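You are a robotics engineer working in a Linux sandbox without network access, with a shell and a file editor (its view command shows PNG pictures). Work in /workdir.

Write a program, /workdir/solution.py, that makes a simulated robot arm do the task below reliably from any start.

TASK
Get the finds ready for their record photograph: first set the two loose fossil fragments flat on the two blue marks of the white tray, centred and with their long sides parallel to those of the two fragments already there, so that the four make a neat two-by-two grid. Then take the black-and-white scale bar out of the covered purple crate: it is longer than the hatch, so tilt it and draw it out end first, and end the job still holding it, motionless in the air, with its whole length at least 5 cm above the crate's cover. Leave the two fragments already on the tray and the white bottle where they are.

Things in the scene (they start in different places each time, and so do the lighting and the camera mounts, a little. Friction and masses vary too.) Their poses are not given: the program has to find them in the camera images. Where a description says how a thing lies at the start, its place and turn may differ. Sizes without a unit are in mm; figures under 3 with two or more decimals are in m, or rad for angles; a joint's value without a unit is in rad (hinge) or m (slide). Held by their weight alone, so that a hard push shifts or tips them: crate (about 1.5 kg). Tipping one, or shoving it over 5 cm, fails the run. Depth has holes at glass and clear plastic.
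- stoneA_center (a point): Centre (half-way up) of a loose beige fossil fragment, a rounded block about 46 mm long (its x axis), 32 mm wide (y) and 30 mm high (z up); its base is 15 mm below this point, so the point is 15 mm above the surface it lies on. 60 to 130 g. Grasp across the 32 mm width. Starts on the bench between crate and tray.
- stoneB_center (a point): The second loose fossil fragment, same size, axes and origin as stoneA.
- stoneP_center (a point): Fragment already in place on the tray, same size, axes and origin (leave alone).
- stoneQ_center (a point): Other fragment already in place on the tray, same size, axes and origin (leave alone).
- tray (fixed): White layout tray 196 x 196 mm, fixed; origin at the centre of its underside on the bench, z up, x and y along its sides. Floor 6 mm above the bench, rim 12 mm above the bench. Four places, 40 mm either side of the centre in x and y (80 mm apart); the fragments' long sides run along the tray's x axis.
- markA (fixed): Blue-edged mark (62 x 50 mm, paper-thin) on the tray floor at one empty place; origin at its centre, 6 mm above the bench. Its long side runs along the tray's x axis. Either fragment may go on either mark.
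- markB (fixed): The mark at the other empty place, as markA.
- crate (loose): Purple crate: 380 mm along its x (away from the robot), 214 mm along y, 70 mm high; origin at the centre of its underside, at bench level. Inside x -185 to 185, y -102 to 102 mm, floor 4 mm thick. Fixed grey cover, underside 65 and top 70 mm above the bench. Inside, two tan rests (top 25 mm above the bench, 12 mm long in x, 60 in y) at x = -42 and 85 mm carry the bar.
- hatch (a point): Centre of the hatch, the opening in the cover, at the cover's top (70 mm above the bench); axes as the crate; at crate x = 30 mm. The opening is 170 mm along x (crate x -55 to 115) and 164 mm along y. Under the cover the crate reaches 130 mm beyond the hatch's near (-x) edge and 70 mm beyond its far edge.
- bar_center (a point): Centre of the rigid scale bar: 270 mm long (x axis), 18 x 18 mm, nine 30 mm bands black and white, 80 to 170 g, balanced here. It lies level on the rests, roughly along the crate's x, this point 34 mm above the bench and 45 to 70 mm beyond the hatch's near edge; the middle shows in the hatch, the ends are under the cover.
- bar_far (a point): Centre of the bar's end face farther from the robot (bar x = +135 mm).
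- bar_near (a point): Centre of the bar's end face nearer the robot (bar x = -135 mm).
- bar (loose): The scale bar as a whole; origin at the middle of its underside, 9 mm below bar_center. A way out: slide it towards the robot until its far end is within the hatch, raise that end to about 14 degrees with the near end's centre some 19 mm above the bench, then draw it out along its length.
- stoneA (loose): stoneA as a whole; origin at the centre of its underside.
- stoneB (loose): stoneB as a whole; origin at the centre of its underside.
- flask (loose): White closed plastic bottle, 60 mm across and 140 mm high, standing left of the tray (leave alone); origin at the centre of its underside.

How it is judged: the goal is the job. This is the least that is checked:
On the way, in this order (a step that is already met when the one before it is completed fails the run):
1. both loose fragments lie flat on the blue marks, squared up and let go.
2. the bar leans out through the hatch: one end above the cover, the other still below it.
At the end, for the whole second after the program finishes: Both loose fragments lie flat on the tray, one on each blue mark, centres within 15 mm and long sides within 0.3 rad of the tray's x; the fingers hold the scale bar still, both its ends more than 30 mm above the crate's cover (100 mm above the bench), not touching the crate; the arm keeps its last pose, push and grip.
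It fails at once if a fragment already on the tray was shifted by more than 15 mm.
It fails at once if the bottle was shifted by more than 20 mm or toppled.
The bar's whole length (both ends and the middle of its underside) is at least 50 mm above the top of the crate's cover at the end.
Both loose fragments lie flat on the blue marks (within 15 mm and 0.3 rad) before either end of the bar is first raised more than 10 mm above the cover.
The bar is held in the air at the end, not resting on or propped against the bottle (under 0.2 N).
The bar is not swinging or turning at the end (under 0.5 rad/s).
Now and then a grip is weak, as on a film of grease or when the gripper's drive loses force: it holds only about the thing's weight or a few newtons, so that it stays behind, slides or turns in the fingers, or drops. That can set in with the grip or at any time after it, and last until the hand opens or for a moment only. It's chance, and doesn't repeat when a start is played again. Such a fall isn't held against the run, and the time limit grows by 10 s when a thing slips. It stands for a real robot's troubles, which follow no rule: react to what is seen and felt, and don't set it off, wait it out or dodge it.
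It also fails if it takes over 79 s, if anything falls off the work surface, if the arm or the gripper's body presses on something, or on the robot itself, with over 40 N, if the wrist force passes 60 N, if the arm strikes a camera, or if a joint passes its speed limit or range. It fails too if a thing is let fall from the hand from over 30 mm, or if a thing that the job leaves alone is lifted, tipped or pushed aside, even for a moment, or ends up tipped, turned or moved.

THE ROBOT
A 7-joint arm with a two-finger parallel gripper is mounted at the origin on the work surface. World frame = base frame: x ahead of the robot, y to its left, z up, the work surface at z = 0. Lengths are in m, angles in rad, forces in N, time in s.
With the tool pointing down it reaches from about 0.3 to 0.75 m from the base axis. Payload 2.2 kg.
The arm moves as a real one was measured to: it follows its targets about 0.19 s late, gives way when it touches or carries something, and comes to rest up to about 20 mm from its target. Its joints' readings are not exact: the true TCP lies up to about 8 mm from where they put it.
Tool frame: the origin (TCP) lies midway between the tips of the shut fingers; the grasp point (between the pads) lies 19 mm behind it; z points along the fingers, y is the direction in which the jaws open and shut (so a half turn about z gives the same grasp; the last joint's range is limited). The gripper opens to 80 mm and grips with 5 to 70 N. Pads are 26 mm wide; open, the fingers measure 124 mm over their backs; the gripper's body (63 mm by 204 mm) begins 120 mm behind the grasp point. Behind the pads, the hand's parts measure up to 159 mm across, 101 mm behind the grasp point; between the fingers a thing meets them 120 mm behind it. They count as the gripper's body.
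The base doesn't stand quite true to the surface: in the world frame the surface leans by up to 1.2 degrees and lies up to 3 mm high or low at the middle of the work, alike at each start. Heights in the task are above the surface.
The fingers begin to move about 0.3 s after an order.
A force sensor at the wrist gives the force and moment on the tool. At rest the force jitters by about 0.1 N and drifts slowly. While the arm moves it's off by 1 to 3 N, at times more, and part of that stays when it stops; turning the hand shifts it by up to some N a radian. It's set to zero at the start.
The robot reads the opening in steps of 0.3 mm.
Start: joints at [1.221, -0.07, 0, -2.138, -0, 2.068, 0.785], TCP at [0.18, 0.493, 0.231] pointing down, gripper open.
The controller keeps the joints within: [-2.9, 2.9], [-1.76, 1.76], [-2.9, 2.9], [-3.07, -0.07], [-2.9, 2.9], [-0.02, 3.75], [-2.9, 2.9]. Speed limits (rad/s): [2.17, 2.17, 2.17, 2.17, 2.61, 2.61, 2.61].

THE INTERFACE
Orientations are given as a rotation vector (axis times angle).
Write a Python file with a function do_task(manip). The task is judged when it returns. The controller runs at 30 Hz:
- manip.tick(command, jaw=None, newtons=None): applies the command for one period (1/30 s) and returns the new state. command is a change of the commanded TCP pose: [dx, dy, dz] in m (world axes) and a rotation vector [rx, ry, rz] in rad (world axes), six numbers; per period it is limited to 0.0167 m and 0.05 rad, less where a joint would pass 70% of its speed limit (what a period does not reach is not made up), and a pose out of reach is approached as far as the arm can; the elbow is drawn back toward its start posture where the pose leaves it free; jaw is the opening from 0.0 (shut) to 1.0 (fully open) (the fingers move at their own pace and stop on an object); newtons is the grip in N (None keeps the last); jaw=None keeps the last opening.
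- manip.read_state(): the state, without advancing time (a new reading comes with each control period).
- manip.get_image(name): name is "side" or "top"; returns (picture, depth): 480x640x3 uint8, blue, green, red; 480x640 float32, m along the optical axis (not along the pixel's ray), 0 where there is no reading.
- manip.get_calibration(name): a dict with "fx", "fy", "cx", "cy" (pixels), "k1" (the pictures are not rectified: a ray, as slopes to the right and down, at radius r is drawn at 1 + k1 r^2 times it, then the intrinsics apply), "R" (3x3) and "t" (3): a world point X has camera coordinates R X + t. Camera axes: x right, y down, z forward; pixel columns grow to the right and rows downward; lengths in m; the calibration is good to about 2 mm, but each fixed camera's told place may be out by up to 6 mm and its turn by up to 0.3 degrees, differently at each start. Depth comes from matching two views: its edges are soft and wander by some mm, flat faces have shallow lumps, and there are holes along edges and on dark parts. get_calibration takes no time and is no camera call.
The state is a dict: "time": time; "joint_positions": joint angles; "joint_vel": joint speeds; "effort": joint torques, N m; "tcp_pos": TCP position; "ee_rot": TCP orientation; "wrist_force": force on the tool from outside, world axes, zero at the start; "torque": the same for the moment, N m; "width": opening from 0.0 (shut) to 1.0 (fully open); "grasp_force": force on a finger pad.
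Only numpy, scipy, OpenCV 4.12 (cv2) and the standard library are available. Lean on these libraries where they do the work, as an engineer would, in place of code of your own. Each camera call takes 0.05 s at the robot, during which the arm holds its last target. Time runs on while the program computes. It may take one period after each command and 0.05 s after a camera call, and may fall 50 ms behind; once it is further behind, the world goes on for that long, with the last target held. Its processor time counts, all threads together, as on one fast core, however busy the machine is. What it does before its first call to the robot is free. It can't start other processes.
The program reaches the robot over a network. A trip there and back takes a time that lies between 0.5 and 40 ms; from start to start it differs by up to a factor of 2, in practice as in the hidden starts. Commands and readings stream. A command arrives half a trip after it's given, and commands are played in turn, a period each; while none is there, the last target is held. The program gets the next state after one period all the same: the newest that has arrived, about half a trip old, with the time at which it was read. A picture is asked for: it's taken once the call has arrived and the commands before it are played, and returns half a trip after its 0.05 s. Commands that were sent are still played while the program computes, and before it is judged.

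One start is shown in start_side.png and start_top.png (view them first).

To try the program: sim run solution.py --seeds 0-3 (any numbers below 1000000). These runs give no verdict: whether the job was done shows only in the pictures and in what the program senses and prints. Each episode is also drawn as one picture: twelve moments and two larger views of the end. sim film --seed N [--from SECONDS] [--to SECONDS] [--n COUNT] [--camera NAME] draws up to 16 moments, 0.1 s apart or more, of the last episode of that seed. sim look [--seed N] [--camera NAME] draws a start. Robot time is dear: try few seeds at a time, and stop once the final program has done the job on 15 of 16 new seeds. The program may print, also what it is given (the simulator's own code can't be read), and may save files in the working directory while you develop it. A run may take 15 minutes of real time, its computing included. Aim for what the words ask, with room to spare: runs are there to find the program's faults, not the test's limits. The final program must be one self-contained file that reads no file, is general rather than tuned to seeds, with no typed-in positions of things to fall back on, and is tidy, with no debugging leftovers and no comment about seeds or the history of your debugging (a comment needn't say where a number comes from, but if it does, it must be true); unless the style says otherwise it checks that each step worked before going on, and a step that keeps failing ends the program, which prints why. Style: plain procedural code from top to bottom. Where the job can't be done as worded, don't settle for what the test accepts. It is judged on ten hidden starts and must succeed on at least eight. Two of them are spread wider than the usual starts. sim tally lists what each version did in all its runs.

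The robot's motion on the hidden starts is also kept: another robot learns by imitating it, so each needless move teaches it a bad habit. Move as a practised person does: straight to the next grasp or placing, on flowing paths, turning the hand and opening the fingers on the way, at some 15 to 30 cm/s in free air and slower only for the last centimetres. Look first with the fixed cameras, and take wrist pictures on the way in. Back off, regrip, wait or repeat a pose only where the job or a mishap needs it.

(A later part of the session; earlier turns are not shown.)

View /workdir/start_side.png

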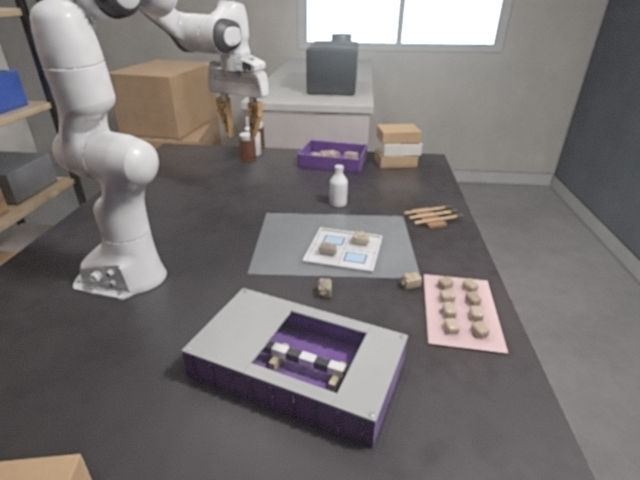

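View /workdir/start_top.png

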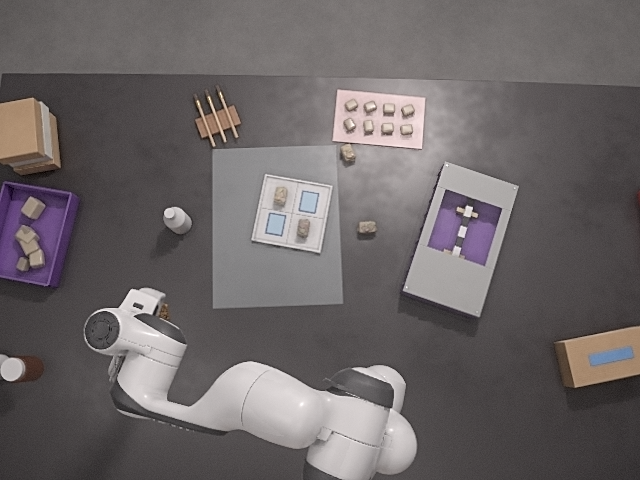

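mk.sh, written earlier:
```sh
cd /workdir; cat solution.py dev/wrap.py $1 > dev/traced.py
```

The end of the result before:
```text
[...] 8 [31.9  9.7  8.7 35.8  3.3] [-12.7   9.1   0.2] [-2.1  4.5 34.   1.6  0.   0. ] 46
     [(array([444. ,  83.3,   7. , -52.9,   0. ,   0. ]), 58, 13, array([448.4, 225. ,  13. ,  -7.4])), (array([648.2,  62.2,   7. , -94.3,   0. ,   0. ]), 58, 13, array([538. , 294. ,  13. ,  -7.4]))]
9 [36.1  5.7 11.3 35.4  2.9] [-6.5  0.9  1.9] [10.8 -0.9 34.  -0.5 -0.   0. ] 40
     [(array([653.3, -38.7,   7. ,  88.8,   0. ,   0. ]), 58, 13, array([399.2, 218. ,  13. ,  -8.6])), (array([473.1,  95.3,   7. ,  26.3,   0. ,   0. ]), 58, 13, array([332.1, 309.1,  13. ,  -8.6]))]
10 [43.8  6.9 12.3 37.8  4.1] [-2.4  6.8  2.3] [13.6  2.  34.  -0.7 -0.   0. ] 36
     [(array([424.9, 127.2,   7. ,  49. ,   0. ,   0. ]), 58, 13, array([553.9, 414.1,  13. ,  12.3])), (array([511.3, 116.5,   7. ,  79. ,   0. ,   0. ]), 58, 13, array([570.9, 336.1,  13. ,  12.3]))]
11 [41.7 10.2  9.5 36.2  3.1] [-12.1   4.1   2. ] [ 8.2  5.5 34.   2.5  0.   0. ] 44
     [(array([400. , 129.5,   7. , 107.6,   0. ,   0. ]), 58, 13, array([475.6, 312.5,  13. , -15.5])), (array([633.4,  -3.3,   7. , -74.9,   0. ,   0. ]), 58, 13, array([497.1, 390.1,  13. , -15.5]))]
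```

```bash
cd /workdir; sh dev/mk.sh; sim run dev/traced.py --seeds 11
```

```text
seed 11: ran (22.97 s, 0.29 s of it while the program computed)
  peaks (forces smoothed over 0.04 s; joint_speed as a share of its limit): {'wrist_N': 8.86, 'joint_speed': 0.45}
  printed:
    [ 0.00] survey (98ms) (array([ 521.5, -220.4,    0. ,    8.7,    0. ,    0. ]), array([582.7, 199.2,   6. ,   0.6,   0. ,   0. ]))
    [ 0.00] start_arm (3ms) None
    [ 0.00] align_hand (5ms) (array([-5.9,  0. ,  6.4]), array([-5.9,  0. ,  5.1]))
    [ 0.00] find_bar (12ms) (array([-5.9,  5.5, 33.3, -2.1,  0.4,  0. ]), 'exp', array([ 0.,  0., 34.,  0.,  0.,  0.]))
    [ 0.00] find_stones (40ms) [(array([395.3, 176.2,  64.3]), array([-147.7,   18.8,   63.7])), (array([581.2, -49.2,   7.5]), array([  36.1, -208.4,    6.9]))]
    [ 0.00] plan_stones (12ms) [(array([395.3, 176.2,   7. ,  64.3,   0. ,   0. ]), 58, 13), (array([581.3, -49.9,  12.3,   7.5,   0. , -14.9]), 58, 13)]
    [ 2.27] align_hand (3ms) (array([1.4, 1.1, 0.1]), array([-4.4,  1.1,  5.3]))
    [ 3.11] lower_onto (29ms) (array([-0.8, -0.8,  1.2,  0.1, -0.3, -0.1]), array([-0. , -0.4,  0.1]))
    [ 3.84] close_on (25ms) (29.8, 40.5)
    [ 5.71] align_hand (4ms) (array([ 0.2,  1.9, -3.3]), array([-4.3,  3. ,  2. ]))
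    [ 6.53] lower_onto (27ms) (array([ 2.1,  0.8,  0.8, -0.1, -0.3,  0.2]), array([-0.7,  0.3, -1.5]))
    [ 8.79] align_hand (3ms) (array([ 2.8,  0.5, -0.1]), array([-1.5,  3.5,  1.8]))
    [ 9.68] lower_onto (24ms) (array([-1.1, -1.3,  1.7,  0.6, -0.1,  0.1]), array([0.3, 0.3, 0.1]))
    [10.38] close_on (20ms) (32.6, 37.6)
    [11.97] align_hand (6ms) (array([ 1.2, -1.7, -0.4]), array([-0.3,  1.8,  1.5]))
    [12.68] lower_onto (20ms) (array([-4.2, -3.4,  2.7, -0. , -0.3, -0.2]), array([-4.4, -3.1,  8.7]))
    [15.02] find_stones (44ms) [(array([626.1, 242.9,   6.7]), array([4. , 3.5, 6.1])), (array([540.5, 159.2,  -1.9]), array([-2.7,  0.4, -2.4]))]
    [15.39] align_hand (2ms) (array([0.2, 0.6, 0.7]), array([-0.1,  2.4,  2.2]))
    [16.50] lower_onto (35ms) (array([ 0.2,  0.6,  1.8,  0. , -0.1,  0.1]), array([-0.6, -0.2,  0.1]))
    [17.23] close_on (22ms) (15.5, 60.0)
    [21.50] find_bar (13ms) (array([ 56.4,   3.1, 170.9,   0.8,   0.8,   0. ]), 'exp', array([ 54.2,   0.8, 172.2,  -0.1,   0.5,   0.2]))
    [ 0.1  0.   0.2 -0.   0.   0. ] [0.1 0.  0.2 0.  0.  0. ]
    Done: both fragments are on their marks and the bar is held above the crate.
    log 91346
seed 11 drawn, picture: /workdir/pics/film_14_11.png
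1 run
```

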